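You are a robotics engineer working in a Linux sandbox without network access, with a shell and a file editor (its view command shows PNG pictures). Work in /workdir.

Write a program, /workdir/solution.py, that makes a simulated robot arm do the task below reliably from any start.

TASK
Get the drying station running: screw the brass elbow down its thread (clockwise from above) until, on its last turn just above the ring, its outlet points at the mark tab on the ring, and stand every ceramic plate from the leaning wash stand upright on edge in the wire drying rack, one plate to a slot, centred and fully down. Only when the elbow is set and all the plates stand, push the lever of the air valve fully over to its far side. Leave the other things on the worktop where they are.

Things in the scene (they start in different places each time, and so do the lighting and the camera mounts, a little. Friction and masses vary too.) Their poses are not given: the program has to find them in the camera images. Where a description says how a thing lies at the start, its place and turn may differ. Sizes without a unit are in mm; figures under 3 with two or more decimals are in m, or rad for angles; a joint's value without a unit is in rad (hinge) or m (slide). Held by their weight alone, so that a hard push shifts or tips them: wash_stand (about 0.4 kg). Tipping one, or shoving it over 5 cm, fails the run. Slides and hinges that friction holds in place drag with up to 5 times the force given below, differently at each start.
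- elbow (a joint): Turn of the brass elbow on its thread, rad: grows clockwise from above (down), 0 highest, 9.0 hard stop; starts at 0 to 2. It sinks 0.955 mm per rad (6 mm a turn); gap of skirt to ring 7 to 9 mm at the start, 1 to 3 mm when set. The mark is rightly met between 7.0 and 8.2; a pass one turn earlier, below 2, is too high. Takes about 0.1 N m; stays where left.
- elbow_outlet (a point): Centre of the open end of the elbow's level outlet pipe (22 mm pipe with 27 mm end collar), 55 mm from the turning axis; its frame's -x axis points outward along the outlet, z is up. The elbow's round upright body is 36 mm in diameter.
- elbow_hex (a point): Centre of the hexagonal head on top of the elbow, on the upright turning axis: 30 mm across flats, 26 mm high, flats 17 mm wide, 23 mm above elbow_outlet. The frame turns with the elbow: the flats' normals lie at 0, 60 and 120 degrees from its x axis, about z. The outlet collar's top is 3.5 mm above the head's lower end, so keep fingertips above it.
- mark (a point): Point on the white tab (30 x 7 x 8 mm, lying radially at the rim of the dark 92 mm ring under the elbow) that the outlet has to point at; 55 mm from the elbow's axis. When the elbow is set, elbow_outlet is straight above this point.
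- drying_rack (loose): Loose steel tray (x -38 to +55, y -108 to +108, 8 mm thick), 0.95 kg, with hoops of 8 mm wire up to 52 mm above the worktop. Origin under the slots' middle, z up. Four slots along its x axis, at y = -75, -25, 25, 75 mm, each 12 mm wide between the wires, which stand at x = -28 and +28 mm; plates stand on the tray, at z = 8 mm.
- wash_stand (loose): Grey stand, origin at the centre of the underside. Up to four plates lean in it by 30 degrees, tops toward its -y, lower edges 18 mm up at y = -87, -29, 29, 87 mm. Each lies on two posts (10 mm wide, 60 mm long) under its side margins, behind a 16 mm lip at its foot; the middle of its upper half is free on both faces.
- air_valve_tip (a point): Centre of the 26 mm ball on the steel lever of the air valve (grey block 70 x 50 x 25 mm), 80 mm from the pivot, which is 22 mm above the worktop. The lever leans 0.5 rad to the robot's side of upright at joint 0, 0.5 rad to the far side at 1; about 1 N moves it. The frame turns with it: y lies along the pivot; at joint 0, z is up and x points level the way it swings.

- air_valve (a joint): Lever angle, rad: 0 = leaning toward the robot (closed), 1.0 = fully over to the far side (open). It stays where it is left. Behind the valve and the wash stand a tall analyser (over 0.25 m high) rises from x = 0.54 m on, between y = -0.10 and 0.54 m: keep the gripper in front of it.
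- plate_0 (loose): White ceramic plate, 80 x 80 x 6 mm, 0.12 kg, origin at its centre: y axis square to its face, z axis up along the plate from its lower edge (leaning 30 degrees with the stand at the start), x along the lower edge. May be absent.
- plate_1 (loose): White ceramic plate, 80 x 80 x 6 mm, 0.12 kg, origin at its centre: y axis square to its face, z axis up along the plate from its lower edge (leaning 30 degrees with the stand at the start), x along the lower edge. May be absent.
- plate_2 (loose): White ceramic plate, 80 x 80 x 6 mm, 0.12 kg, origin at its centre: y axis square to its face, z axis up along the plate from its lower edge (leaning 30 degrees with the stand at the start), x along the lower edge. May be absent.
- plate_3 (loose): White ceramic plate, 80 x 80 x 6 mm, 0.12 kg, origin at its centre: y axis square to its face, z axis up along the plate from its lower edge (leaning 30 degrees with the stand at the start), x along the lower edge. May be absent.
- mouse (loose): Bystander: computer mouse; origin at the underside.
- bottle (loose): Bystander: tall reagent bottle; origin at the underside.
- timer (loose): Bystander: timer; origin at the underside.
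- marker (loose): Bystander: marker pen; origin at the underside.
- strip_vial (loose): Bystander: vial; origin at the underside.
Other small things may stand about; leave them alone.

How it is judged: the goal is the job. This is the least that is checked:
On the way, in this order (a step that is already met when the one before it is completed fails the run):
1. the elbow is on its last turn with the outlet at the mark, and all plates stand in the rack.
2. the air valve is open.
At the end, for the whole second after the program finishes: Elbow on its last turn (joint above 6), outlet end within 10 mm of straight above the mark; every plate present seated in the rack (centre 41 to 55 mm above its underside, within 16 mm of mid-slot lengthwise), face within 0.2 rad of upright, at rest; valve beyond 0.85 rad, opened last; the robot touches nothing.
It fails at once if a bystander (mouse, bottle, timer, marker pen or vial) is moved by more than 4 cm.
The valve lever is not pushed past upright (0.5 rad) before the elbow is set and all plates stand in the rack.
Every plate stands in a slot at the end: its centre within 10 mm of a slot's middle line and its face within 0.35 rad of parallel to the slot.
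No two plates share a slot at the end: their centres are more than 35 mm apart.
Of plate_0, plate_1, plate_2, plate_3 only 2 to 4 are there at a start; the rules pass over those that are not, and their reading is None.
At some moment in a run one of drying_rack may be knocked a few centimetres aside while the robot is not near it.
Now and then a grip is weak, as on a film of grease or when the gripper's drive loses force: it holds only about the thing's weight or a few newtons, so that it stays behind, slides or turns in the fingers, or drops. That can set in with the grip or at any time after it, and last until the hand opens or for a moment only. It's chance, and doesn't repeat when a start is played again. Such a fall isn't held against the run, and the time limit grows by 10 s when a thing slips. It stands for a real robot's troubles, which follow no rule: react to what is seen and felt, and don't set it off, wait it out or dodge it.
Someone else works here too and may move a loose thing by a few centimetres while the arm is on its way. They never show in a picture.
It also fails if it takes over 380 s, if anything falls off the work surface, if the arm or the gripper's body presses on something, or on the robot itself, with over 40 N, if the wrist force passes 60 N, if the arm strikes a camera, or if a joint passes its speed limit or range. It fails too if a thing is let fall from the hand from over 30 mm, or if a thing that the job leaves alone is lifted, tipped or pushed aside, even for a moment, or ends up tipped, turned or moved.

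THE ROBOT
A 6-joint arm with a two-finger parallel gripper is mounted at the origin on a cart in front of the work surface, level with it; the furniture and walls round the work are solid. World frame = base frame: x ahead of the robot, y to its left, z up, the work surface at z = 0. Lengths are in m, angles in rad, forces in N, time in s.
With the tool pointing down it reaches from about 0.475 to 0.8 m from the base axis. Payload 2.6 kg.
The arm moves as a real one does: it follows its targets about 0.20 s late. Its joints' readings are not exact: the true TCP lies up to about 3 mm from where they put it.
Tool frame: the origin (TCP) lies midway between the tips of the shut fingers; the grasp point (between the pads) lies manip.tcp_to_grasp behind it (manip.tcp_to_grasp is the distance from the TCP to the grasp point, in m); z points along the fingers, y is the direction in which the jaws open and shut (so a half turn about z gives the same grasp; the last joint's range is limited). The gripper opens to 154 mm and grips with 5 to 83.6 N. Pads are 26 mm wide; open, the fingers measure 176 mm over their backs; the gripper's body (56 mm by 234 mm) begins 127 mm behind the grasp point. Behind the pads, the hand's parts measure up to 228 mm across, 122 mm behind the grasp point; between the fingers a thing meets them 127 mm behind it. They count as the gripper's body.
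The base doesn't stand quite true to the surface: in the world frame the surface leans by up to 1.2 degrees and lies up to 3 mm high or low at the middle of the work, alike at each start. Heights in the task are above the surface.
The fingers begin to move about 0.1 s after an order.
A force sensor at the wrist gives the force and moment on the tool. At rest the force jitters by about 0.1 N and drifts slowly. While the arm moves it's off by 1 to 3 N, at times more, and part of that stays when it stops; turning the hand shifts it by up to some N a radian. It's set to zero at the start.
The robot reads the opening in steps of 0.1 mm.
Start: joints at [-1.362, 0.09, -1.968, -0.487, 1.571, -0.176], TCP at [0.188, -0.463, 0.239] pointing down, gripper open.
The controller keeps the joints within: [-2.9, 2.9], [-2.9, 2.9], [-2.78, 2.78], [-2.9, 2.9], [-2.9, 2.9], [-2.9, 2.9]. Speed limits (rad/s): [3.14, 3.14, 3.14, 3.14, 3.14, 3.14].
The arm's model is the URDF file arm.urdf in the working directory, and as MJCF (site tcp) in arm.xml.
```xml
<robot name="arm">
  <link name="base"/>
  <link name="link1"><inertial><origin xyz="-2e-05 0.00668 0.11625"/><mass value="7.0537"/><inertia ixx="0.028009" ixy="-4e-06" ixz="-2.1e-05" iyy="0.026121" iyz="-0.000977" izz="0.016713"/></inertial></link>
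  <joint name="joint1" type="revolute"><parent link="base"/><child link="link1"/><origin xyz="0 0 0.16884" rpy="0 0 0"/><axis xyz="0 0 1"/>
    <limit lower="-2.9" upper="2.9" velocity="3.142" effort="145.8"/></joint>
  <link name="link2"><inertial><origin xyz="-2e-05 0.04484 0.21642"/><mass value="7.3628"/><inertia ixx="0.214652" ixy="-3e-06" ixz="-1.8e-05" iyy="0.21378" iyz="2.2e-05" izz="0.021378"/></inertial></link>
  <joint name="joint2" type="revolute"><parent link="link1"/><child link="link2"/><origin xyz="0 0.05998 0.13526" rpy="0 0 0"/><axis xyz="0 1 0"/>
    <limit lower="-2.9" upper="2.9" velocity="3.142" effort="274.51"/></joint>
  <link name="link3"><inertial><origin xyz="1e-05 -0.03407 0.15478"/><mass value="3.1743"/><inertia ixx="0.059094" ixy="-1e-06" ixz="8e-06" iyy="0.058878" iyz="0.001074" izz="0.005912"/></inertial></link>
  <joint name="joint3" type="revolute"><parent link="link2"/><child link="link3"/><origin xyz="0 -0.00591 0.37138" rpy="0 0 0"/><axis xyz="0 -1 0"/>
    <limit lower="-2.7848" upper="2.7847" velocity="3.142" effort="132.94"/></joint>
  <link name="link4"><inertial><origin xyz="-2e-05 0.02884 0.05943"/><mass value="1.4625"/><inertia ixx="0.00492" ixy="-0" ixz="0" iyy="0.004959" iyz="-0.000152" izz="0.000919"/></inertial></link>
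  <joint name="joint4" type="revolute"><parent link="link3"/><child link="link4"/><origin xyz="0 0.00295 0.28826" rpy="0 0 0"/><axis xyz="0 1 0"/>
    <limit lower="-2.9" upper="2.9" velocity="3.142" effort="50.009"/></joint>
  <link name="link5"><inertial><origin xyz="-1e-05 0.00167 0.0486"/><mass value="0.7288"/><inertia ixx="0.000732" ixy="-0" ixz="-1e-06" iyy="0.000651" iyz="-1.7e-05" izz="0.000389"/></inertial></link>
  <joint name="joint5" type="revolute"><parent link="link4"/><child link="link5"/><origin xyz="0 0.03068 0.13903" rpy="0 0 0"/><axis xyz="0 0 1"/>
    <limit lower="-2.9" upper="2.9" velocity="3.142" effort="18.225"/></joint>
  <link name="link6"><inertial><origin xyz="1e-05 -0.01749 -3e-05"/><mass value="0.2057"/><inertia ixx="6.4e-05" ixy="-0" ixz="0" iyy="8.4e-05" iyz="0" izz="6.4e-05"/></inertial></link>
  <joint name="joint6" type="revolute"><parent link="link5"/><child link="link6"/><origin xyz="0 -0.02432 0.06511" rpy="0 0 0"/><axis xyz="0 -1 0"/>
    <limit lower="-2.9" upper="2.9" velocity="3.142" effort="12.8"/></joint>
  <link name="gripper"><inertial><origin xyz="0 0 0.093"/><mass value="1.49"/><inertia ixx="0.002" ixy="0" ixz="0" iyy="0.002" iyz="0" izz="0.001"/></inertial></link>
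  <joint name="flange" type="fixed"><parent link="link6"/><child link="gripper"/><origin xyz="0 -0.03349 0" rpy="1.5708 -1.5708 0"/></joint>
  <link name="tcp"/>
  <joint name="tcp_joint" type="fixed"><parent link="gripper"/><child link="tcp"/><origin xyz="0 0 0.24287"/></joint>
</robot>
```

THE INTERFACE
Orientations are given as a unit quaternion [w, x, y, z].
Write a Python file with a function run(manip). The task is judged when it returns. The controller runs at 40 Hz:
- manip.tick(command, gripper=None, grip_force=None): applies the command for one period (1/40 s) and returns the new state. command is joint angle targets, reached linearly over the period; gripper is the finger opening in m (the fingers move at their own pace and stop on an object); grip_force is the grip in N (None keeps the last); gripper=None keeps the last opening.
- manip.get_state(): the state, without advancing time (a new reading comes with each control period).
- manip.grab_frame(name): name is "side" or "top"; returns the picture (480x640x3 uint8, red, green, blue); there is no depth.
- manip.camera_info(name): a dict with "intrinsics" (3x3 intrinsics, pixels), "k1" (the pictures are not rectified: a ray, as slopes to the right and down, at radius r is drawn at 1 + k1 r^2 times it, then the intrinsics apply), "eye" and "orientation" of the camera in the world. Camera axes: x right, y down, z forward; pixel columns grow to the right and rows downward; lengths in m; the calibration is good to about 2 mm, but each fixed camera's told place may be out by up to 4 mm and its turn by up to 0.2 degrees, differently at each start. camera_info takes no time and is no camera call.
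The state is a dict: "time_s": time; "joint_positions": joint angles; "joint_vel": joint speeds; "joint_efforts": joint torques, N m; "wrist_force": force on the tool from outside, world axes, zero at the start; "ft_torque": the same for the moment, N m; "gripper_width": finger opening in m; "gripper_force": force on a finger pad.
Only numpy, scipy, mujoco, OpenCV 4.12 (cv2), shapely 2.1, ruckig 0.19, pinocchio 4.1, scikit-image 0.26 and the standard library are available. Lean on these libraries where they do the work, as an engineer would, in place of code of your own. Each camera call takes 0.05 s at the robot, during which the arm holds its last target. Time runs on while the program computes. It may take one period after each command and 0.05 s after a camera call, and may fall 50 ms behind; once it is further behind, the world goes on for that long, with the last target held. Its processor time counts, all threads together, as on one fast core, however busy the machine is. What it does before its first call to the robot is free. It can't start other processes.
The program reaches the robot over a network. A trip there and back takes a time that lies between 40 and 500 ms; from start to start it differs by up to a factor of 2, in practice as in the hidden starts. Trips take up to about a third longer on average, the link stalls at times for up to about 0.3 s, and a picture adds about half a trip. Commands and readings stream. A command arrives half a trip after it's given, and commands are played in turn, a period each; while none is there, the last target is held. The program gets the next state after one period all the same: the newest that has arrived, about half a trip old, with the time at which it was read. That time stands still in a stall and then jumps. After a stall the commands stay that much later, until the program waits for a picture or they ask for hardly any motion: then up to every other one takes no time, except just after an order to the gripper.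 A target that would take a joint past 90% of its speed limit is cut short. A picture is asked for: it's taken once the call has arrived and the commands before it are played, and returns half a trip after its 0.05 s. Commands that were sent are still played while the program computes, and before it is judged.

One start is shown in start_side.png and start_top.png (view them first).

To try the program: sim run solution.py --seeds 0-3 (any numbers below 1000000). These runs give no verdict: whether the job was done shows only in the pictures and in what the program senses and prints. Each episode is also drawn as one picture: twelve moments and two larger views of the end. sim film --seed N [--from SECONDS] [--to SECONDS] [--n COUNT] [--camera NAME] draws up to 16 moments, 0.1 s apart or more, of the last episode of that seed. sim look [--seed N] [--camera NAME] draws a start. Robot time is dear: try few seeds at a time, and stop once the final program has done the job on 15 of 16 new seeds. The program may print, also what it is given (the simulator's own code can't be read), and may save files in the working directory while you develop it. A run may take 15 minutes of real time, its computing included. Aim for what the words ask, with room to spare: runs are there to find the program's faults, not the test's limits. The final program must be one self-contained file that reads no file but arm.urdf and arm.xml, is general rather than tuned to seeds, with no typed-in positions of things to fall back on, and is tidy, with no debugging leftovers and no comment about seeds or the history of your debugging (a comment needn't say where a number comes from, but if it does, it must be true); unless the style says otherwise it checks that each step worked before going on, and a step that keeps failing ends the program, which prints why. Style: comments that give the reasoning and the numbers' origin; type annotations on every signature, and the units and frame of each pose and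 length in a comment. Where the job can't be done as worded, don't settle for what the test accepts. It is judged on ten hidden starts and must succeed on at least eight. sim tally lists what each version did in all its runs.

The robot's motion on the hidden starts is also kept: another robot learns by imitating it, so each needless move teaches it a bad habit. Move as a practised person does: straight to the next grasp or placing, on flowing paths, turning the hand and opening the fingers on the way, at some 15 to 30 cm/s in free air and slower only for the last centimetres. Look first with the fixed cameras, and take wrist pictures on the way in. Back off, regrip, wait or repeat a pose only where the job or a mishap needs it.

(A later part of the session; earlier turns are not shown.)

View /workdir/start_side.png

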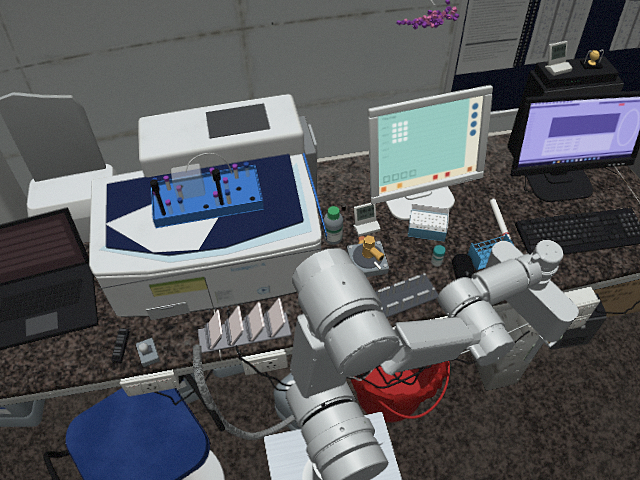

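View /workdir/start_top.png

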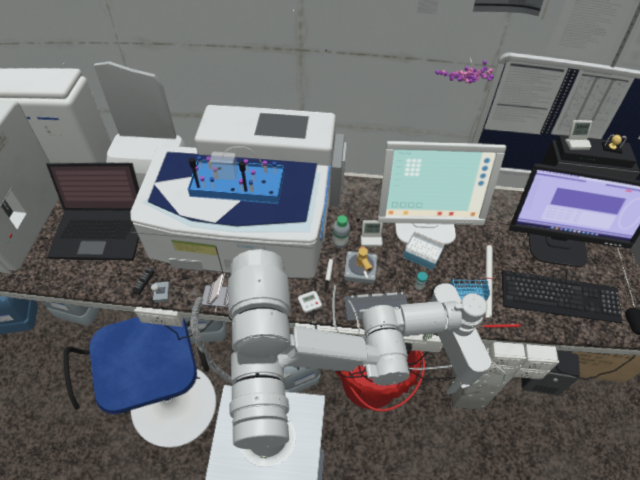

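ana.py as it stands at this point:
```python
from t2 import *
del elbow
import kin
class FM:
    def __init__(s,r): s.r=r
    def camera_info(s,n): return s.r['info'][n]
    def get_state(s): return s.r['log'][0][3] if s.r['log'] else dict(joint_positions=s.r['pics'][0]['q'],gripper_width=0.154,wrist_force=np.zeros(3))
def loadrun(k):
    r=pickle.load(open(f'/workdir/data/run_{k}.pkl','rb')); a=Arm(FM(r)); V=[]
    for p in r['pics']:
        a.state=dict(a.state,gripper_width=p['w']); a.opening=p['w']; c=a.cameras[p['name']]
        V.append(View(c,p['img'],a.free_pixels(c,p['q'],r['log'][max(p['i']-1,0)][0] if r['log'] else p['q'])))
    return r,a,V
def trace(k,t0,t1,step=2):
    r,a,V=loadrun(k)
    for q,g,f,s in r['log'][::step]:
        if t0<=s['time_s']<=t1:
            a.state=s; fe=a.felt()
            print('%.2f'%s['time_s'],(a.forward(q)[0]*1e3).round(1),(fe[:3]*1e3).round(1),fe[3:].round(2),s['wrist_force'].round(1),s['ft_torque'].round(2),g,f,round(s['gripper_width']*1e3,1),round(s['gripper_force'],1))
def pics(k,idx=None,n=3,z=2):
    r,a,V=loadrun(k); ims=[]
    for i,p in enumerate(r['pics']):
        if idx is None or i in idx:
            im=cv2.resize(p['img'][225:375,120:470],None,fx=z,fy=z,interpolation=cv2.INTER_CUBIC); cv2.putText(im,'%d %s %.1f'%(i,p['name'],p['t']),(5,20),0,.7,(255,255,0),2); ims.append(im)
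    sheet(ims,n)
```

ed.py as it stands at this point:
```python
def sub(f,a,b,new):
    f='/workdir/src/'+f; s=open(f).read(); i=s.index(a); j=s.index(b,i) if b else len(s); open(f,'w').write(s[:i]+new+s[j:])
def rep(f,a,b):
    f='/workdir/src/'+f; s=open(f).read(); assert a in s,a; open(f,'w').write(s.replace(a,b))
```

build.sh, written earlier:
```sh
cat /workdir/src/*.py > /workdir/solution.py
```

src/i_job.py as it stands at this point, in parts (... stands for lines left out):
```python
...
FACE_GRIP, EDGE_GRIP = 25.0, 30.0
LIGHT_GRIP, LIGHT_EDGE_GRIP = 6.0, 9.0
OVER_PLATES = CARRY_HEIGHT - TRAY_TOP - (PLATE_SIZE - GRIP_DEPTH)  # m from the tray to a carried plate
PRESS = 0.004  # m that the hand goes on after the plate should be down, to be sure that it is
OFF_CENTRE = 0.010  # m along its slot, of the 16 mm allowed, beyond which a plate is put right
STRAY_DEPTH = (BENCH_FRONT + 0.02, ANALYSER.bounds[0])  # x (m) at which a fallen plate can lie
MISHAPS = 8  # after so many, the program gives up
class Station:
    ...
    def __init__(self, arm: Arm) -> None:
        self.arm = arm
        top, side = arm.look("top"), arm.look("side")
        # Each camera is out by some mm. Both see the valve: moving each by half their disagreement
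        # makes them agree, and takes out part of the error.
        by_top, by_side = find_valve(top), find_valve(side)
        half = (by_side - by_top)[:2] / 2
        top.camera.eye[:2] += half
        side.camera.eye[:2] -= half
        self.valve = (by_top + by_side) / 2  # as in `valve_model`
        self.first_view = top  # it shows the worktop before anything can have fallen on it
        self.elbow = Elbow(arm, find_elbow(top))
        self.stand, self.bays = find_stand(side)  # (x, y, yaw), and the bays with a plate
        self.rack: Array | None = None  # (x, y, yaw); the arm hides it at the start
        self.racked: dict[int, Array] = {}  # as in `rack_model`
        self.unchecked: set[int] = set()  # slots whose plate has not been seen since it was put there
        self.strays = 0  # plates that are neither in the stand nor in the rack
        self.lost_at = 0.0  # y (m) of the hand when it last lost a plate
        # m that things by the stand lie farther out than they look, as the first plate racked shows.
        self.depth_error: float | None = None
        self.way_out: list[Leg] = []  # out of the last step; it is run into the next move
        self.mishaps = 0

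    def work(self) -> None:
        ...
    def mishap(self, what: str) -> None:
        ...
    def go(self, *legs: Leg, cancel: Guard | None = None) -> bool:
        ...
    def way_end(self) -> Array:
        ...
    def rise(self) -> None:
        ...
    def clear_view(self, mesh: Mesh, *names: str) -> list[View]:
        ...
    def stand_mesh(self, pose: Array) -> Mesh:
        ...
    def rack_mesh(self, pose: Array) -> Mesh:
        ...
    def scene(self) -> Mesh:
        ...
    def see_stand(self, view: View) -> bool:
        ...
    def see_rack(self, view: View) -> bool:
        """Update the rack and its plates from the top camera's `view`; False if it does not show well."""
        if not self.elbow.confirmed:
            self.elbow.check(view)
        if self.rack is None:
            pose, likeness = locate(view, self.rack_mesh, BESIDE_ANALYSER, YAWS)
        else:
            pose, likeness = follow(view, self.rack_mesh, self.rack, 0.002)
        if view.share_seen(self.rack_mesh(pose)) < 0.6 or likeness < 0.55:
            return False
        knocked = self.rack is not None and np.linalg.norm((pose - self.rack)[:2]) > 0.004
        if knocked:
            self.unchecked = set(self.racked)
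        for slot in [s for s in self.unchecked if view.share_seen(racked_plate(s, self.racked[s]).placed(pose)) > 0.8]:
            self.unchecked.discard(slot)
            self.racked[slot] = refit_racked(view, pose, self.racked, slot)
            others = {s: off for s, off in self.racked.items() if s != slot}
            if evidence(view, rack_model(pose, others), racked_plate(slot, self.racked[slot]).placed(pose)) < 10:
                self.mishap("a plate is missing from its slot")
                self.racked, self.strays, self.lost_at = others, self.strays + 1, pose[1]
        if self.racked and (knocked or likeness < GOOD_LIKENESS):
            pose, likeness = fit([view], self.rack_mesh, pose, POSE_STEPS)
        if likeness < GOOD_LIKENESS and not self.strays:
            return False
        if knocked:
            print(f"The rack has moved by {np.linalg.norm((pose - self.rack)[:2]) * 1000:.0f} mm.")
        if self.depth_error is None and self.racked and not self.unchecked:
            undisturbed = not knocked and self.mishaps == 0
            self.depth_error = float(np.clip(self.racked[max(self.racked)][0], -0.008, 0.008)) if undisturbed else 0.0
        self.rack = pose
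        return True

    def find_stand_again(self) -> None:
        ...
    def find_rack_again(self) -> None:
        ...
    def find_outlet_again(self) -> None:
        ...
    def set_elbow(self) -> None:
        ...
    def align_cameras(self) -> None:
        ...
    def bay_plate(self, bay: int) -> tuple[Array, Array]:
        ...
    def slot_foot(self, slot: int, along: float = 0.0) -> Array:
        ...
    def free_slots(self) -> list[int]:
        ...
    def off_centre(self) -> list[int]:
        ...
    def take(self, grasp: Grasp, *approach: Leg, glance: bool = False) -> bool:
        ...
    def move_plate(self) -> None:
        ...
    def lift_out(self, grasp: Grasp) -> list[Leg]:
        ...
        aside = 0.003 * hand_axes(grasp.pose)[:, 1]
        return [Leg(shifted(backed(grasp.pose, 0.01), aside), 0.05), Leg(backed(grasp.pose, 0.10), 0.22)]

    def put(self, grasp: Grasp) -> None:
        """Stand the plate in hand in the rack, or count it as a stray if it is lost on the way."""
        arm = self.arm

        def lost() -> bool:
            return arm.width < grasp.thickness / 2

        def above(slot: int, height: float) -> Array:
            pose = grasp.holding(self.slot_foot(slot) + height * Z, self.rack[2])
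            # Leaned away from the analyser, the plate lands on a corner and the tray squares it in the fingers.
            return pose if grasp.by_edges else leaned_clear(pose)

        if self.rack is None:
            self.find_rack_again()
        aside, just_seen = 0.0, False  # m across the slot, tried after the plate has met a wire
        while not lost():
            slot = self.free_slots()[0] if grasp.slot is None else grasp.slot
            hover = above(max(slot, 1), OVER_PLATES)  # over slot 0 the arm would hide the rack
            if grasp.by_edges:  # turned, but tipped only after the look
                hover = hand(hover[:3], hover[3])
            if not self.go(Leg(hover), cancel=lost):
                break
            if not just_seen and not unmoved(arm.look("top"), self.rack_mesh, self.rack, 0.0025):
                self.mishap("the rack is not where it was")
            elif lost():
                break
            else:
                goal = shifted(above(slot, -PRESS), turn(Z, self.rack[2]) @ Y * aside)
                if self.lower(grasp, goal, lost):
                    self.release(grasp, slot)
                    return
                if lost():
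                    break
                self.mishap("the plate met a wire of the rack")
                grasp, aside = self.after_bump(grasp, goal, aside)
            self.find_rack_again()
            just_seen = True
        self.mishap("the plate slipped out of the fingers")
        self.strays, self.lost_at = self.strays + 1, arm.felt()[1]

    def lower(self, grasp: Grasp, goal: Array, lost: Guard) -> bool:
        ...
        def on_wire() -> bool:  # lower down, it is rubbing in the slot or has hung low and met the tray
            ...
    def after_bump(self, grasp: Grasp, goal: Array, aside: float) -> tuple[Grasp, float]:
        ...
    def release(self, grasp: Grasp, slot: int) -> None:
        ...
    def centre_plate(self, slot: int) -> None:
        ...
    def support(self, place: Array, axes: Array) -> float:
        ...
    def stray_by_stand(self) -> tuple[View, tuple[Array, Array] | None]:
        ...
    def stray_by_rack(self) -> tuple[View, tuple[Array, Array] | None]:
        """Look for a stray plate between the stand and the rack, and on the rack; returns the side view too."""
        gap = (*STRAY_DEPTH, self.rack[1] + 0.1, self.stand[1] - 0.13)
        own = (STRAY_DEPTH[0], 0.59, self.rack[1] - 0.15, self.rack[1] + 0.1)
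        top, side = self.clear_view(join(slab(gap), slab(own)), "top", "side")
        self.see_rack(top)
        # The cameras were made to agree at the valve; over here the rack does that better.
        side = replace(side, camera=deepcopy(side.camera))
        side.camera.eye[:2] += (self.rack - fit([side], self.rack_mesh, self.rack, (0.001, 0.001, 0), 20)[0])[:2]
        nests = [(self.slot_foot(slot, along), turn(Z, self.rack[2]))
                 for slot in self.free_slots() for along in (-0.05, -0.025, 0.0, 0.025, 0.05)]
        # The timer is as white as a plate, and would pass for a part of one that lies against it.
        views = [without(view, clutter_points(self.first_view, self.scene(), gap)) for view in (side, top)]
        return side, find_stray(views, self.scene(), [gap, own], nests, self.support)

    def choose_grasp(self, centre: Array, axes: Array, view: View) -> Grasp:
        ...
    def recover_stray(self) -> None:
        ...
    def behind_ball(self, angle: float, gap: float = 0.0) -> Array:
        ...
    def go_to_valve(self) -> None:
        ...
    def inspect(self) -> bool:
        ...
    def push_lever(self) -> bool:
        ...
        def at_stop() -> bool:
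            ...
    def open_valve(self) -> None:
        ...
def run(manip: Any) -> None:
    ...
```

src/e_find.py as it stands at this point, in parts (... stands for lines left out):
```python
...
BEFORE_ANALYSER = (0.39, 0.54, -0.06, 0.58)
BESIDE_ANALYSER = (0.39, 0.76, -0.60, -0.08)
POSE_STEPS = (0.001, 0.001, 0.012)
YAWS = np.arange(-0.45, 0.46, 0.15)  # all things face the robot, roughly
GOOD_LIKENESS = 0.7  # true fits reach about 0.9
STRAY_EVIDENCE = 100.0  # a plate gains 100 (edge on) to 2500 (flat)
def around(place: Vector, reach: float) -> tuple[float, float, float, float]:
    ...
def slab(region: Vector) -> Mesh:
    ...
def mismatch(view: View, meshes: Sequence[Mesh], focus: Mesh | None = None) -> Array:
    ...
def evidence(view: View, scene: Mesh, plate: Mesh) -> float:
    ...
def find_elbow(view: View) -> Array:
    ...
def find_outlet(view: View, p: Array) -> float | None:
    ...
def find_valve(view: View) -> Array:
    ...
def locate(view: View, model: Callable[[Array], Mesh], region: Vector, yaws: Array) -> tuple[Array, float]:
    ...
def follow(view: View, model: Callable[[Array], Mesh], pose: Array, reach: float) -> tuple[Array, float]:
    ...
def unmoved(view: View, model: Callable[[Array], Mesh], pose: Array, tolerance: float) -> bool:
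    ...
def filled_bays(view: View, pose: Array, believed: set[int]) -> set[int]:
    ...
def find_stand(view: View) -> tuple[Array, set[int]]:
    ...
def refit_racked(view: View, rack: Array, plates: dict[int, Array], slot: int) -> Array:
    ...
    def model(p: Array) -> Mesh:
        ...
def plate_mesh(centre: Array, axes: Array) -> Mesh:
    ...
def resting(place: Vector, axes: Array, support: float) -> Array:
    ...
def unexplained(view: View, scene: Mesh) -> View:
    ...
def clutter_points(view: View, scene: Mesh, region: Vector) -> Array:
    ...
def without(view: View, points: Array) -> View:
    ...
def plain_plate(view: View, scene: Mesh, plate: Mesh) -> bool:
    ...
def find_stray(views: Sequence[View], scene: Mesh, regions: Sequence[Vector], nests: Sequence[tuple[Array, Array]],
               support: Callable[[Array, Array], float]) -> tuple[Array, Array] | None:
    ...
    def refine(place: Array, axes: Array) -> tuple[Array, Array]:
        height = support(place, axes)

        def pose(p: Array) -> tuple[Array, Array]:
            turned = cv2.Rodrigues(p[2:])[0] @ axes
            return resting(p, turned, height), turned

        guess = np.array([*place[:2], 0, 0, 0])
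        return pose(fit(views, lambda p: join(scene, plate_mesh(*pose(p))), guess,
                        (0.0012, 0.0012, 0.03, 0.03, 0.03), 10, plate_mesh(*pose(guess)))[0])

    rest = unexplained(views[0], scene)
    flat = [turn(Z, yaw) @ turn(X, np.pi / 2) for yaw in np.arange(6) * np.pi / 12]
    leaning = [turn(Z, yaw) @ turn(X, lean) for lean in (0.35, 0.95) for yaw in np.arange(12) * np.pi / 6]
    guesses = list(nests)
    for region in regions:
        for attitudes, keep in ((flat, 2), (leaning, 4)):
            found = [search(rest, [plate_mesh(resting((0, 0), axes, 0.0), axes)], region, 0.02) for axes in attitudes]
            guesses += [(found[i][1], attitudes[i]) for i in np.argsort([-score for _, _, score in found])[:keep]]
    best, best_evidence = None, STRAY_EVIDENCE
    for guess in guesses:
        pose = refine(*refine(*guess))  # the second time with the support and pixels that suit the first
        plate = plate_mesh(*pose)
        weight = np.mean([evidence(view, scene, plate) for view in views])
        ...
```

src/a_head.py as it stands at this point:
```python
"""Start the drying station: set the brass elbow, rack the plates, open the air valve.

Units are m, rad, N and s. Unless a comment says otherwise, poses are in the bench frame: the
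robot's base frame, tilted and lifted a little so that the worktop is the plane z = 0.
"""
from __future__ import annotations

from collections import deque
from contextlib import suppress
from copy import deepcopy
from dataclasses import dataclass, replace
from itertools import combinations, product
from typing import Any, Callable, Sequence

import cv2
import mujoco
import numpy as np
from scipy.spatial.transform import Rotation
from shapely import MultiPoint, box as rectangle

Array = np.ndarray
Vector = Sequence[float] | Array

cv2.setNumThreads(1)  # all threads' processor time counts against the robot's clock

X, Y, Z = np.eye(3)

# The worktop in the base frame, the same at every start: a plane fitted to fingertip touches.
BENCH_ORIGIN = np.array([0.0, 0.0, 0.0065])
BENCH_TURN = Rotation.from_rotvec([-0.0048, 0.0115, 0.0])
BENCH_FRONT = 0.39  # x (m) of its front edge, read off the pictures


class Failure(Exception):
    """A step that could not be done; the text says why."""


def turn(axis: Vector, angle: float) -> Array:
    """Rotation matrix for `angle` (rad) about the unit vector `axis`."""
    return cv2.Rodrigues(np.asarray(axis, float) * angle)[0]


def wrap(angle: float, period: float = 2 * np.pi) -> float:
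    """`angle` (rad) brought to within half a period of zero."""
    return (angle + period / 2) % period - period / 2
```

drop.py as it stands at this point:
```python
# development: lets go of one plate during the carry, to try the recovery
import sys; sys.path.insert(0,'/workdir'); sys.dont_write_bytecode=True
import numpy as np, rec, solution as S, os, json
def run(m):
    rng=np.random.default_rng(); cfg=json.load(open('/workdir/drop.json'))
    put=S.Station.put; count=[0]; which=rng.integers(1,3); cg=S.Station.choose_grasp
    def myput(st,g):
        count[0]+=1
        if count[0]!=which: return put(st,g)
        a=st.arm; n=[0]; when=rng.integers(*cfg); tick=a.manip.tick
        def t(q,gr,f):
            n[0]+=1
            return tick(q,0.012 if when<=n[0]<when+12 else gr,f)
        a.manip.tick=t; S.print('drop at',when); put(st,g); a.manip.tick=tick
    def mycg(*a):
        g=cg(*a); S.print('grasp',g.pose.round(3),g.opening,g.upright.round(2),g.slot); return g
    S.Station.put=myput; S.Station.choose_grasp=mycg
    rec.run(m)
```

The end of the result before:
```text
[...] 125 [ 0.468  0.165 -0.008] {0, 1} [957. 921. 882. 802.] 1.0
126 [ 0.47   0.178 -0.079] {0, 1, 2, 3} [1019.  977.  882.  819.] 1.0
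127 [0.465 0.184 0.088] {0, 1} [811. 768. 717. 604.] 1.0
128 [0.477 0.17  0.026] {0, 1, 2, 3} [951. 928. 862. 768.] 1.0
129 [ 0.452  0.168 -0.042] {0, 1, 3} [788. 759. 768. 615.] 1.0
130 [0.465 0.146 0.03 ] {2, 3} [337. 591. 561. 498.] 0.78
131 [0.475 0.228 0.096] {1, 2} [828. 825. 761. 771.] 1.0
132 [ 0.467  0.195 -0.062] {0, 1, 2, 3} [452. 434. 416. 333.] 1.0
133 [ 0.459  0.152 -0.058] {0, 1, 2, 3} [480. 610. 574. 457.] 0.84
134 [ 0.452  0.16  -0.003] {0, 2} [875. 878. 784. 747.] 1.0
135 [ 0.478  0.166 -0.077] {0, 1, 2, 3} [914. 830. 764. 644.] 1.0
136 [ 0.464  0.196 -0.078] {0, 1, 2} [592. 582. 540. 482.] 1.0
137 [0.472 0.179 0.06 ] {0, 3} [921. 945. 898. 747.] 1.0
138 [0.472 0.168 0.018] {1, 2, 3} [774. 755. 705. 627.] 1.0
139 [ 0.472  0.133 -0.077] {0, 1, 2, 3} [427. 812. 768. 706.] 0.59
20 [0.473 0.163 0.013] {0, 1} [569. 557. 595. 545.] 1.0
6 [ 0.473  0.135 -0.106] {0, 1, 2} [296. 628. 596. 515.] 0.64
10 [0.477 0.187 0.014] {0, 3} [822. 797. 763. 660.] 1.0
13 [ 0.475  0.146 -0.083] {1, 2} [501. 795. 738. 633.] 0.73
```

```bash
cd /workdir && sim run rec.py --seeds 20,112,124,102 | cut -c1-200 | grep -vE "drawn|unmoved.*True|follow .'top"
```

```text
seed 20: ran (43.23 s, 0.55 s of it while the program computed)
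  peaks (forces smoothed over 0.04 s; joint_speed as a share of its limit): {'wrist_N': 26.51, 'joint_speed': 0.7}; upsets: ['drying_rack was moved 26 mm at 2.0 s']
  printed:
    14.2     follow ('side', 0.92, [-0.1, 0.1, 0.8])
    23.4     follow ('side', 0.92, [-1.3, 3.6, 7.0])
    27.6     refit_racked (3, [3.3, -0.9, -1.4, -0.8])
    32.9     follow ('side', 0.9, [-0.7, 3.0, 8.2])
    36.9     refit_racked (2, [-1.1, -0.4, 2.7, -4.4])
    37.0     refit_racked (3, [1.1, 0.0, 5.7, -6.4])
    41.6 The lever's stop was felt +2 mm from where expected.
    41.8 Done: the outlet is +0.01 rad from the mark, the plates stand +1, -1 mm from mid-slot, and the valve is open.
    data/run_0.38327.pkl
seed 112: ran (104.22 s, 9.85 s of it while the program computed)
  peaks (forces smoothed over 0.04 s; joint_speed as a share of its limit): {'wrist_N': 31.01, 'joint_speed': 0.73}; upsets: ['drying_rack knocked at 35.3 s']
  printed:
    15.5     follow ('side', 0.91, [0.1, 0.1, 1.3])
    21.9 Mishap: the plate slipped out of the fingers.
    29.1 Found a stray plate at [ 0.612 -0.397  0.046], 1.48 rad from flat.
    36.1 Mishap: the fingers hold 0.4 mm with 0 N.
    42.1 The rack has moved by 45 mm.
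    51.2     follow ('side', 0.84, [-0.1, -0.1, 0.5])
    51.7 Found a stray plate at [0.485 0.022 0.055], 1.09 rad from flat.
    62.3     follow ('side', 0.91, [-0.0, 0.1, 8.9])
    66.3     refit_racked (3, [1.8, 0.2, 11.6, 1.0])
    71.6     follow ('side', 0.92, [-2.3, 2.7, 3.5])
    76.2     refit_racked (2, [1.4, 0.7, 15.9, 7.1])
    81.5     follow ('side', 0.94, [-2.0, 4.1, 7.4])
    86.7     refit_racked (1, [1.6, -0.1, 9.0, -12.6])
    93.0     follow ('side', 0.92, [-0.1, 3.3, 5.1])
    97.2     refit_racked (0, [2.7, -0.8, 8.5, -9.6])
    97.3     refit_racked (1, [2.6, -0.6, 4.1, -13.0])
    97.3     refit_racked (2, [1.1, 1.1, 14.8, 7.8])
    97.3     refit_racked (3, [1.7, 0.2, 10.3, -12.9])
    102.4 The lever's stop was felt +4 mm from where expected.
    102.7 Done: the outlet is +0.04 rad from the mark, the plates stand +2, +1, +3, +3 mm from mid-slot, and the valve is open.
    data/run_0.37522.pkl
seed 124: ran (43.08 s, 0.76 s of it while the program computed)
  peaks (forces smoothed over 0.04 s; joint_speed as a share of its limit): {'wrist_N': 22.43, 'joint_speed': 0.7}
  printed:
    13.9     follow ('side', 0.95, [0.0, -0.1, -0.9])
    22.9     follow ('side', 0.95, [-1.7, 4.6, 0.8])
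    27.4     refit_racked (3, [2.1, -0.6, 6.2, -26.7])
    32.8     follow ('side', 0.93, [-0.7, 3.2, 3.6])
    36.8     refit_racked (2, [1.1, -1.8, -2.0, -21.0])
    36.9     refit_racked (3, [2.5, -0.3, 3.9, -17.9])
    41.3 The lever's stop was felt +1 mm from where expected.
    41.6 Done: the outlet is +0.02 rad from the mark, the plates stand +2, +1 mm from mid-slot, and the valve is open.
    data/run_0.36839.pkl
seed 102: ran (50.57 s, 0.7 s of it while the program computed)
  peaks (forces smoothed over 0.04 s; joint_speed as a share of its limit): {'wrist_N': 29.98, 'joint_speed': 0.72}; upsets: ['drying_rack was moved 26 mm at 2.1 s']
  printed:
    13.2     follow ('side', 0.95, [-0.1, -0.0, -0.7])
    22.0     follow ('side', 0.96, [-1.7, 3.1, -1.0])
    25.8     refit_racked (3, [1.7, -1.7, -3.6, -4.2])
    30.6     follow ('side', 0.95, [-1.0, 2.7, 4.7])
    34.9     refit_racked (2, [0.1, -0.8, 10.8, -6.6])
    40.3     follow ('side', 0.93, [-0.2, 1.2, 8.2])
    44.2     refit_racked (1, [-0.7, -0.7, 14.0, -10.1])
    44.3     refit_racked (2, [0.0, 0.0, 20.7, -6.5])
    44.3     refit_racked (3, [1.9, -1.6, -2.6, -0.9])
    48.8 The lever's stop was felt +2 mm from where expected.
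    49.1 Done: the outlet is +0.02 rad from the mark, the plates stand +2, +0, -1 mm from mid-slot, and the valve is open.
    data/run_0.36539.pkl
4 run
```

```bash
cd /workdir && cp data/run_0.37522.pkl data/run_s112.pkl; cat t7.py; python -c "
from ana import *
r,a,V=loadrun('s112'); print([(i,p['name'],round(p['t'],1)) for i,p in enumerate(r['pics'])])
pics('s112',[0,4,5,6,7,8,9,10],2,2.6); trace('s112',20.5,22.5,4)"
```

View /tmp/a.png

```text
from ana import *
import sys, lib
k=sys.argv[1]; i=int(sys.argv[2])
r,a,V=loadrun(k)
st=Station.__new__(Station); st.arm=a; st.stand,st.bays=find_stand(V[1]); st.valve=find_valve(V[0]); st.elbow=Elbow(a,find_elbow(V[0])); st.elbow.to_go=0
st.rack=locate(V[4],lambda p:rack_model(p,{}),BESIDE_ANALYSER,YAWS)[0]; st.racked={3:np.zeros(4)} if len(sys.argv)>3 else {}; st.unchecked=set(); st.strays=1; st.depth_error=0; st.mishaps=0; st.first_view=V[0]; st.bays=set()
st.clear_view=lambda m,*n:[V[i],V[i+1]]
ev=lib.evidence
def e2(v,s,p):
    x=ev(v,s,p); print(v.camera.name,p.quads.mean((0,1)).round(3),round(x),plain_plate(v,s,p),end='\n' if v.camera.name=='top' else ' | '); return x
lib.evidence=e2
v,f=st.stray_by_rack(); print(st.rack,f)
if f: print(st.choose_grasp(*f,v))
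[(0, 'top', 0.2), (1, 'side', 0.5), (2, 'side', 15.5), (3, 'side', 18.7), (4, 'top', 20.4), (5, 'top', 24.8), (6, 'side', 25.1), (7, 'top', 41.7), (8, 'side', 42.0), (9, 'side', 51.2), (10, 'top', 59.9), (11, 'side', 62.3), (12, 'side', 64.7), (13, 'top', 66.3), (14, 'top', 69.2), (15, 'side', 71.6), (16, 'side', 74.5), (17, 'top', 76.2), (18, 'top', 79.3), (19, 'side', 81.5), (20, 'side', 85.0), (21, 'top', 86.7), (22, 'top', 90.2), (23, 'side', 93.0), (24, 'top', 97.2), (25, 'top', 102.7)]
20.59 [485.   18.6  63.9] [485.5  18.8  64.4] [ 0.1   0.52 -0.  ] [-0.7  0.8  2.5] [-0.53  0.11 -0.  ] 0.0 25.0 5.8 25.0
20.68 [485.   18.6  63.9] [485.5  18.8  64.4] [ 0.1   0.52 -0.  ] [-1.   0.8  2.2] [-0.43  0.09 -0.03] 0.0 25.0 5.8 25.0
20.82 [485.   18.3  64.2] [485.3  19.   64.2] [ 0.1   0.52 -0.  ] [-0.4  1.5  0.7] [-0.52 -0.05 -0.1 ] 0.0 25.0 6.0 3.9
20.92 [485.1  16.9  65.6] [485.2  18.9  64.1] [ 0.1   0.52 -0.  ] [-0.4  1.2  1.3] [-0.49  0.01 -0.05] 0.0 25.0 6.0 3.5
20.98 [485.5  13.6  69.6] [485.2  18.9  64.1] [ 0.1   0.53 -0.  ] [-0.6  1.4  1.1] [-0.45  0.01 -0.06] 0.0 25.0 6.0 3.5
21.12 [486.1   7.5  78.9] [485.2  18.9  64.1] [ 0.1   0.53 -0.  ] [-0.4  1.6  1. ] [-0.46  0.01 -0.07] 0.0 25.0 6.0 3.5
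21.22 [486.9  -1.2  94.2] [485.2  18.9  64.1] [ 0.1   0.53 -0.  ] [-0.5  1.5  0.9] [-0.46 -0.01 -0.06] 0.0 25.0 6.0 3.5
21.32 [487.9 -11.4 113.2] [482.2  19.3  63.2] [0.1  0.53 0.01] [-0.7 -0.1 -0.7] [-1.09 -0.14 -0.03] 0.0 25.0 6.0 3.5
21.42 [488.7 -23.2 131.6] [480.6  17.3  67.9] [0.1  0.53 0.01] [-0.   1.1 -1.7] [-1.08 -0.09  0.01] 0.0 25.0 6.0 3.5
21.47 [488.4 -38.9 145.5] [482.3  13.9  73.4] [0.1  0.53 0.01] [ 0.2 -0.1  0.2] [-0.96 -0.15 -0.02] 0.0 25.0 6.0 3.5
21.58 [486.8 -59.7 153.5] [483.5   5.3  89. ] [0.1  0.53 0.01] [-0.4 -0.5 -0.2] [-0.79 -0.05  0.  ] 0.0 25.0 3.8 0.0
21.72 [484.8 -80.1 157.1] [486.1  -8.6 112.2] [0.1  0.52 0.01] [ 0.4 -0.2  0.7] [-0.75 -0.08 -0.02] 0.0 25.0 0.4 0.0
21.81 [483.6 -91.2 158.7] [487.4 -20.6 127.3] [0.1  0.51 0.  ] [-0.1 -0.5  1.9] [-0.72 -0.1  -0.03] 0.0 25.0 0.4 0.0
21.95 [483.4 -93.  159. ] [486.6 -44.4 143.3] [0.09 0.46 0.  ] [-2.2  0.6  1.8] [-0.68 -0.04 -0.01] 0.0 25.0 0.4 0.0
22.05 [483.4 -90.6 159.1] [483.5 -61.8 149.3] [0.09 0.42 0.01] [-1.2 -0.2  0.9] [-0.63 -0.04 -0.02] 0.0 25.0 0.4 0.0
22.15 [483.1 -80.8 159.8] [482.2 -75.7 152.9] [0.08 0.38 0.01] [-1.2  0.   0.9] [-0.6  -0.04  0.  ] 0.0 25.0 0.4 0.0
22.27 [482.6 -61.3 161.3] [482.8 -85.4 156.3] [0.08 0.36 0.  ] [-1.6  0.5  0.3] [-0.58 -0.01  0.  ] 0.0 25.0 0.4 0.0
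22.35 [481.9 -35.6 163.1] [483.5 -88.4 157.8] [0.07 0.35 0.  ] [-0.8 -0.2 -0.3] [-0.57  0.    0.02] 0.0 25.0 0.4 0.0
22.46 [481.1  -8.6 165.1] [484.4 -89.8 160.1] [ 0.06  0.34 -0.  ] [-0.7 -2.2  0.6] [-0.79 -0.03 -0.01] 0.0 25.0 0.4 0.0
```

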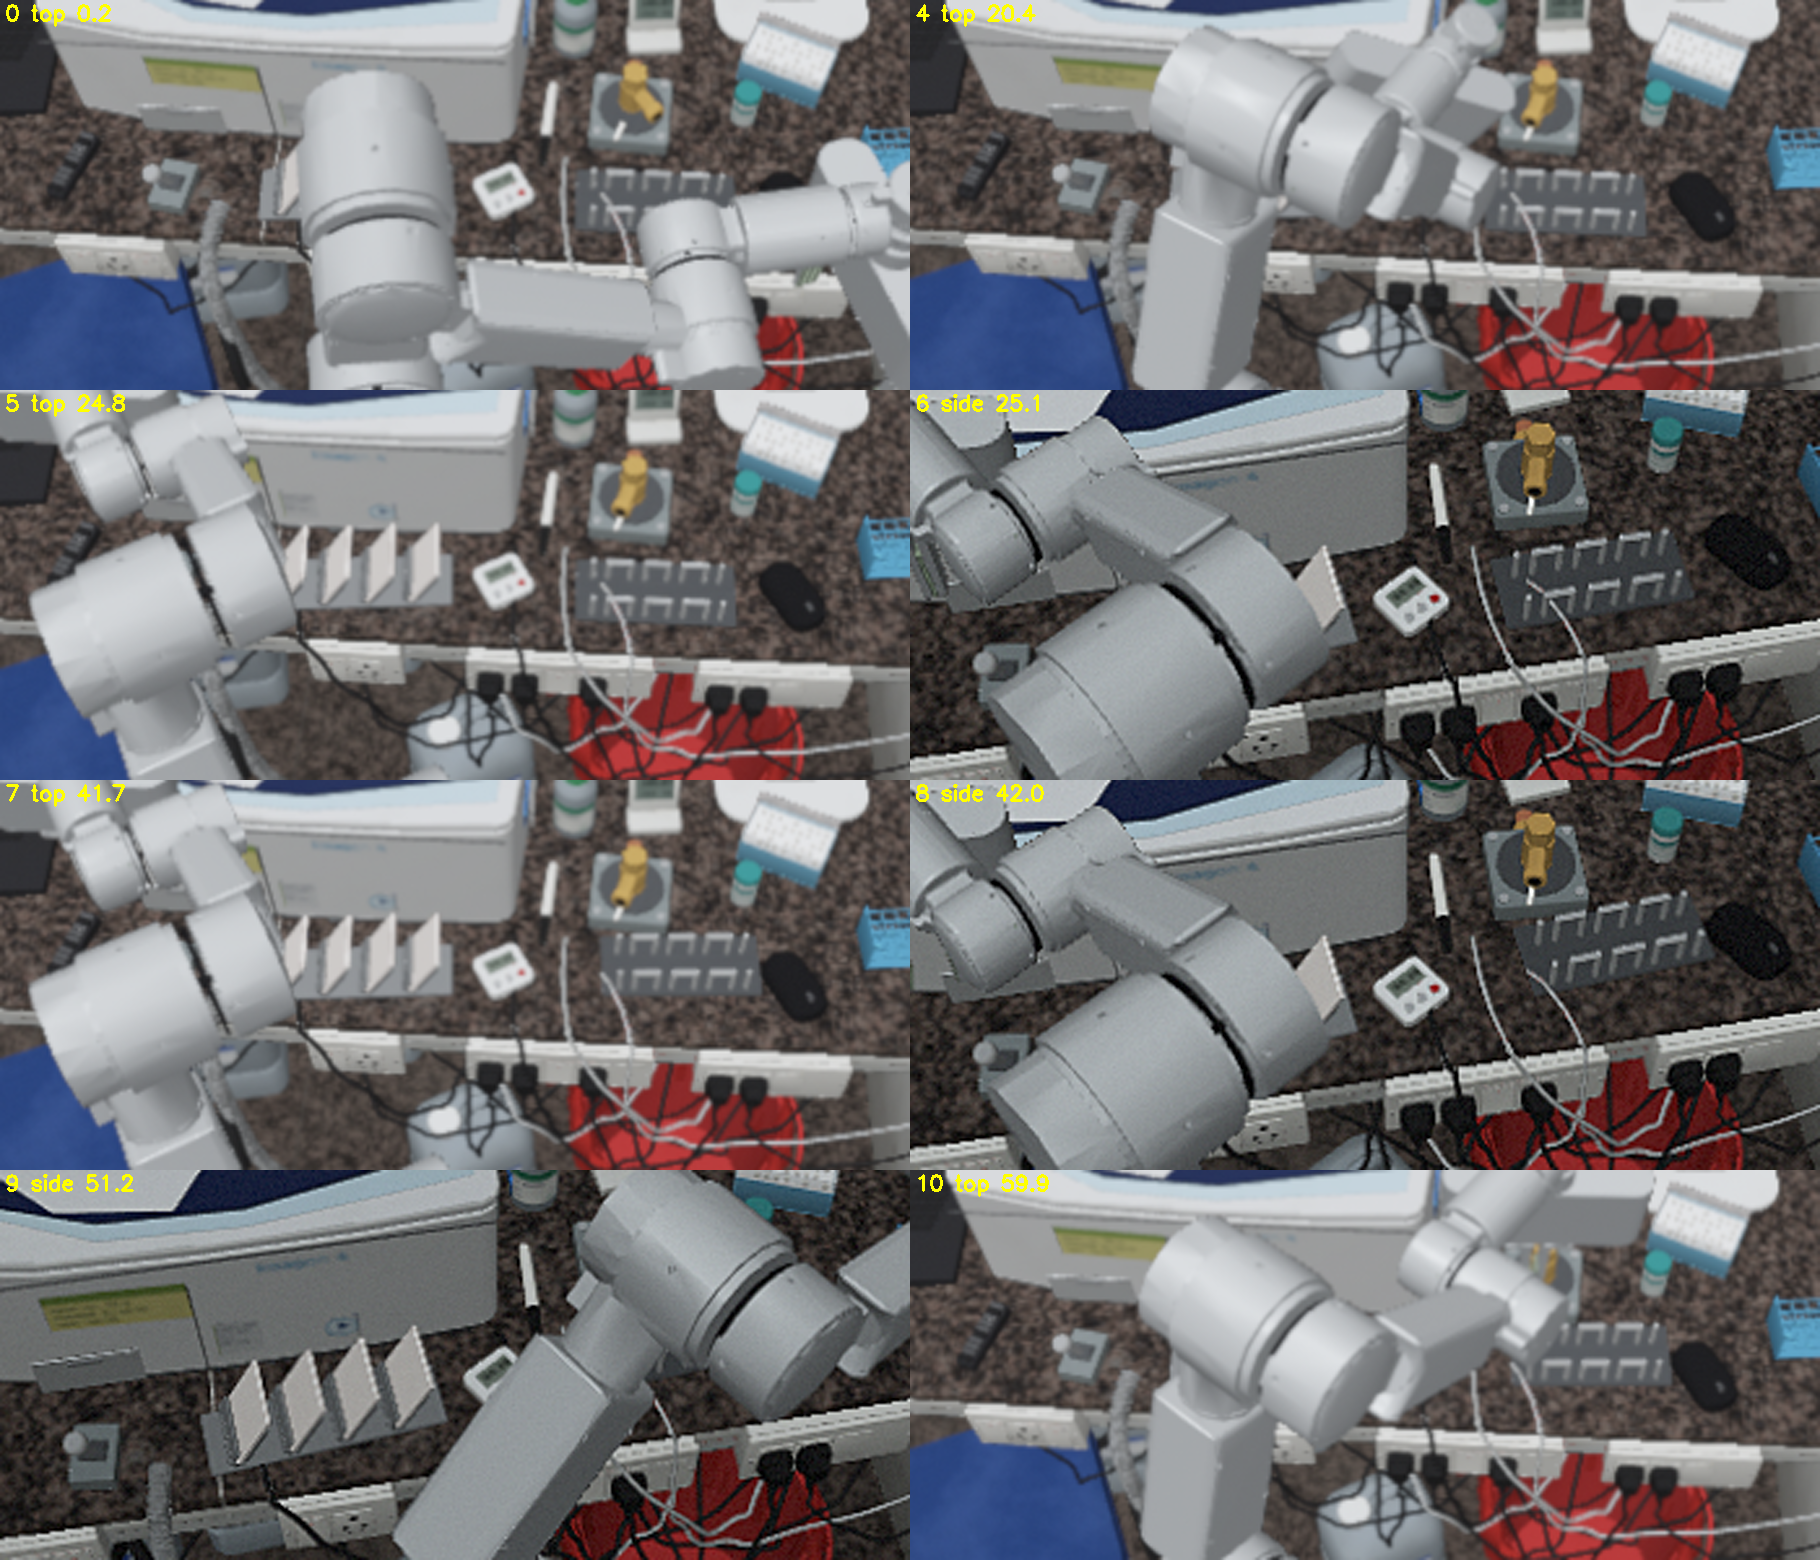

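```bash
cd /workdir && python - <<'E'
from ed import *
rep('i_job.py','''        self.first_view = top  # it shows the worktop before anything can have fallen on it
''','''        self.early_views = [top]  # they show the worktop before anything can have fallen on it
''')
rep('i_job.py','''            self.depth_error = float(np.clip(self.racked[max(self.racked)][0], -0.008, 0.008)) if undisturbed else 0.0
        self.rack = pose
''','''            self.depth_error = float(np.clip(self.racked[max(self.racked)][0], -0.008, 0.008)) if undisturbed else 0.0
        if self.rack is None:
            self.early_views.append(view)
        self.rack = pose
''')
rep('i_job.py','''        # The timer is as white as a plate, and would pass for a part of one that lies against it.
        views = [without(view, clutter_points(self.first_view, self.scene(), gap)) for view in (side, top)]
        return side, find_stray(views, self.scene(), [gap, own], nests, self.support)
''','''        # The timer and other things that stood there all along are as white as a plate, and could pass for one.
        clutter = np.concatenate([clutter_points(view, self.scene(), region) for view in self.early_views
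                                  for region in (gap, np.add(own, (0, 0.12, -0.08, 0)))])
        return side, find_stray([without(side, clutter), without(top, clutter)], self.scene(), [gap, own], nests, self.support)
''')
rep('i_job.py','''        def lost() -> bool:
            return arm.width < grasp.thickness / 2
''','''        def lost() -> bool:
            if arm.width >= grasp.thickness / 2:
                self.lost_at = arm.felt()[1]
            return arm.width < grasp.thickness / 2
''')
rep('i_job.py','''        self.strays, self.lost_at = self.strays + 1, arm.felt()[1]
''','''        self.strays += 1
''')
rep('i_job.py',"self.lost_at = 0.0  # y (m) of the hand when it last lost a plate","self.last_held = 0.0  # y (m) at which a plate was last in hand or in its place")
s=open('src/i_job.py').read().replace('lost_at','last_held'); open('src/i_job.py','w').write(s)
s=open('t7.py').read().replace("st.first_view=V[0]","st.early_views=[V[0],V[4]]").replace("; st.bays=set()","; st.bays=set(eval(sys.argv[4])) if len(sys.argv)>4 else set()").replace("if len(sys.argv)>3 else {}","if len(sys.argv)>3 and sys.argv[3]=='1' else {}"); open('t7.py','w').write(s)
E
sh build.sh; time python t7.py s112 5 0 "(1,2,3)" | tail -22; python t7.py s11 9 1 2>&1| tail -8
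```

```text
side [ 0.453 -0.301  0.059] -31 False | top [ 0.453 -0.301  0.059] 6 False
side [ 0.479 -0.302  0.049] -51 False | top [ 0.479 -0.302  0.049] -2 False
side [ 0.516 -0.303  0.052] -25 False | top [ 0.516 -0.303  0.052] -12 False
side [ 0.552 -0.305  0.054] 4 False | top [ 0.552 -0.305  0.054] -2 False
side [ 0.42  -0.345  0.049] -1 False | top [ 0.42  -0.345  0.049] 2 False
side [ 0.455 -0.35   0.061] -29 False | top [ 0.455 -0.35   0.061] 0 False
side [ 0.479 -0.352  0.049] -41 False | top [ 0.479 -0.352  0.049] -7 False
side [ 0.519 -0.353  0.052] -16 False | top [ 0.519 -0.353  0.052] -2 False
side [ 0.549 -0.355  0.051] 3 False | top [ 0.549 -0.355  0.051] 0 False
side [ 0.495 -0.074  0.013] 4 False | top [ 0.495 -0.074  0.013] 8 False
side [ 0.5   -0.076  0.013] 7 False | top [ 0.5   -0.076  0.013] 9 False
side [ 0.49  -0.074  0.023] 7 False | top [ 0.49  -0.074  0.023] 10 False
side [ 0.478 -0.063  0.03 ] 7 False | top [ 0.478 -0.063  0.03 ] 15 False
side [ 0.485 -0.071  0.029] 8 False | top [ 0.485 -0.071  0.029] 7 False
side [ 0.483 -0.078  0.034] 14 False | top [ 0.483 -0.078  0.034] 15 False
side [ 0.398 -0.244  0.007] 11 True | top [ 0.398 -0.244  0.007] -6 False
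side [ 0.396 -0.243  0.007] 10 True | top [ 0.396 -0.243  0.007] -3 False
side [ 0.581 -0.297  0.044] 7 False | top [ 0.581 -0.297  0.044] 4 True
side [ 0.44  -0.221  0.05 ] -3 True | top [ 0.44  -0.221  0.05 ] 63 True
side [ 0.641 -0.405  0.05 ] 295 False | top [ 0.641 -0.405  0.05 ] 210 False
side [ 0.648 -0.407  0.051] 137 False | top [ 0.648 -0.407  0.051] 324 False
[ 0.4833 -0.2793  0.0109] None
       [ 0.9901, -0.1165, -0.0784],
       [ 0.119 ,  0.9925,  0.0273]]))
Traceback (most recent call last):
  File "/workdir/t7.py", line 13, in <module>
    if f: print(st.choose_grasp(*f,v))
                ~~~~~~~~~~~~~~~^^^^^^
  File "<string>", line 1607, in choose_grasp
lib.Failure: a fallen plate lies where the fingers cannot get at it

real	0m10.475s
user	0m11.528s
sys	0m0.189s
```

```bash
cd /workdir && python - <<'E'
from ed import *
rep('i_job.py','np.add(own, (0, 0.12, -0.08, 0))','np.add(own, (0, 0.2, -0.08, 0))')
rep('e_find.py','''        plate = plate_mesh(*pose)
        weight =''','''        if not any((np.abs(pose[0][:2] - np.reshape(r, (2, 2)).mean(1)) < np.ptp(np.reshape(r, (2, 2)), 1) / 2 + 0.02).all()
                   for r in regions):
            continue
        plate = plate_mesh(*pose)
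        weight =''')
rep('e_find.py','''        if not any((np.abs(pose[0][:2] - np.reshape(r, (2, 2)).mean(1)) < np.ptp(np.reshape(r, (2, 2)), 1) / 2 + 0.02).all()
                   for r in regions):
            continue
''','''        if all(rectangle(r[0], r[2], r[1], r[3]).distance(Point(pose[0][:2])) > 0.02 for r in regions):
            continue  # the fit has wandered off to something else
''')
rep('a_head.py','import MultiPoint, box','import MultiPoint, Point, box')
E
sh build.sh; time python t7.py s112 5 0 "(1,2,3)" | tail -6; cat flat.py drop.json
cat > stay.py <<'E'
# development: the fingers let go just as one plate is lifted
import sys; sys.path.insert(0,'/workdir'); sys.dont_write_bytecode=True
exec(open('/workdir/drop.py').read().replace("json.load(open('/workdir/drop.json'))","(0,22)"))
E
sim run stay.py --seeds 23-25 | cut -c1-200 | grep -vE "drawn|unmoved.*True|follow|refit"
```

```text
side [ 0.483 -0.078  0.034] 14 False | top [ 0.483 -0.078  0.034] 15 False
side [ 0.398 -0.244  0.007] 11 True | top [ 0.398 -0.244  0.007] -6 False
side [ 0.396 -0.243  0.007] 10 True | top [ 0.396 -0.243  0.007] -3 False
side [ 0.581 -0.297  0.044] 7 False | top [ 0.581 -0.297  0.044] 4 True
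side [ 0.44  -0.221  0.05 ] -3 True | top [ 0.44  -0.221  0.05 ] 63 True
[ 0.4833 -0.2793  0.0109] None
# development: lays one plate down between stand and rack, to try the recovery
import sys; sys.path.insert(0,'/workdir'); sys.dont_write_bytecode=True
import numpy as np, rec, solution as S
def run(m):
    rng=np.random.default_rng()
    put=S.Station.put; count=[0]; which=rng.integers(1,3); cg=S.Station.choose_grasp
    def myput(st,g):
        count[0]+=1
        if count[0]!=which: return put(st,g)
        p=S.hand((rng.uniform(.45,.48),st.rack[1]+.18,.175),rng.uniform(-.3,.3),.35)
        st.go(S.Leg(p),S.Leg(S.shifted(p,(0,0,-.115)),.1)); st.arm.hold(.5); st.arm.order_fingers(.1); st.arm.hold(1)
        st.strays+=1; st.lost_at=p[1]; S.print('laid down')
    def mycg(*a):
        g=cg(*a); S.print('grasp',g.pose.round(3),g.opening,g.upright.round(2),g.slot); return g
    S.Station.put=myput; S.Station.choose_grasp=mycg
    rec.run(m)
[62,85]
seed 23: ran (86.53 s, 1.66 s of it while the program computed)
  peaks (forces smoothed over 0.04 s; joint_speed as a share of its limit): {'wrist_N': 25.7, 'joint_speed': 0.7}; upsets: ['drying_rack was moved 27 mm at 2.1 s', 'drying_rack knocked at 39.0 s']
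  printed:
    28.6 drop at 10
    42.0     unmoved ('top', False, 0.39)
    42.0 Mishap: the rack is not where it was.
    43.9 The rack has moved by 38 mm.
    47.4 Mishap: a plate stands +14 mm from the middle of its slot.
    59.5 Mishap: the plate slipped out of the fingers.
    63.5 Found a stray plate at [0.473 0.226 0.055], 1.05 rad from flat.
    63.6 grasp [ 0.473  0.219  0.066 -0.137  0.526  0.057] 0.044 [0. 0. 0.] None
    84.7 The lever's stop was felt -0 mm from where expected.
    85.0 Done: the outlet is +0.02 rad from the mark, the plates stand +8, +3, -1, -7 mm from mid-slot, and the valve is open.
    data/run_0.38881.pkl
seed 24: ran (53.23 s, 1.05 s of it while the program computed)
  peaks (forces smoothed over 0.04 s; joint_speed as a share of its limit): {'wrist_N': 29.28, 'joint_speed': 0.74}; upsets: ['drying_rack was moved 35 mm at 2.0 s', 'drying_rack knocked at 47.8 s']
  printed:
    27.5 drop at 3
    51.2 The lever's stop was felt +0 mm from where expected.
    51.8 The rack has moved by 35 mm.
    51.8 Done: the outlet is +0.03 rad from the mark, the plates stand +4, +8, +2 mm from mid-slot, and the valve is open.
    data/run_0.36818.pkl
seed 25: ran (56.46 s, 1.29 s of it while the program computed)
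  peaks (forces smoothed over 0.04 s; joint_speed as a share of its limit): {'wrist_N': 30.14, 'joint_speed': 0.72}
  printed:
    19.9 drop at 17
    21.1 Mishap: the plate slipped out of the fingers.
    24.2 Found a stray plate at [0.447 0.188 0.054], 1.09 rad from flat.
    24.2 grasp [ 0.447  0.182  0.066 -0.025  0.479 -0.022] 0.044 [0. 0. 0.] None
    54.6 The lever's stop was felt +5 mm from where expected.
    55.0 Done: the outlet is +0.02 rad from the mark, the plates stand +8, +6 mm from mid-slot, and the valve is open.
    data/run_0.39838.pkl
3 run

real	0m10.114s
user	0m11.320s
sys	0m0.120s
```

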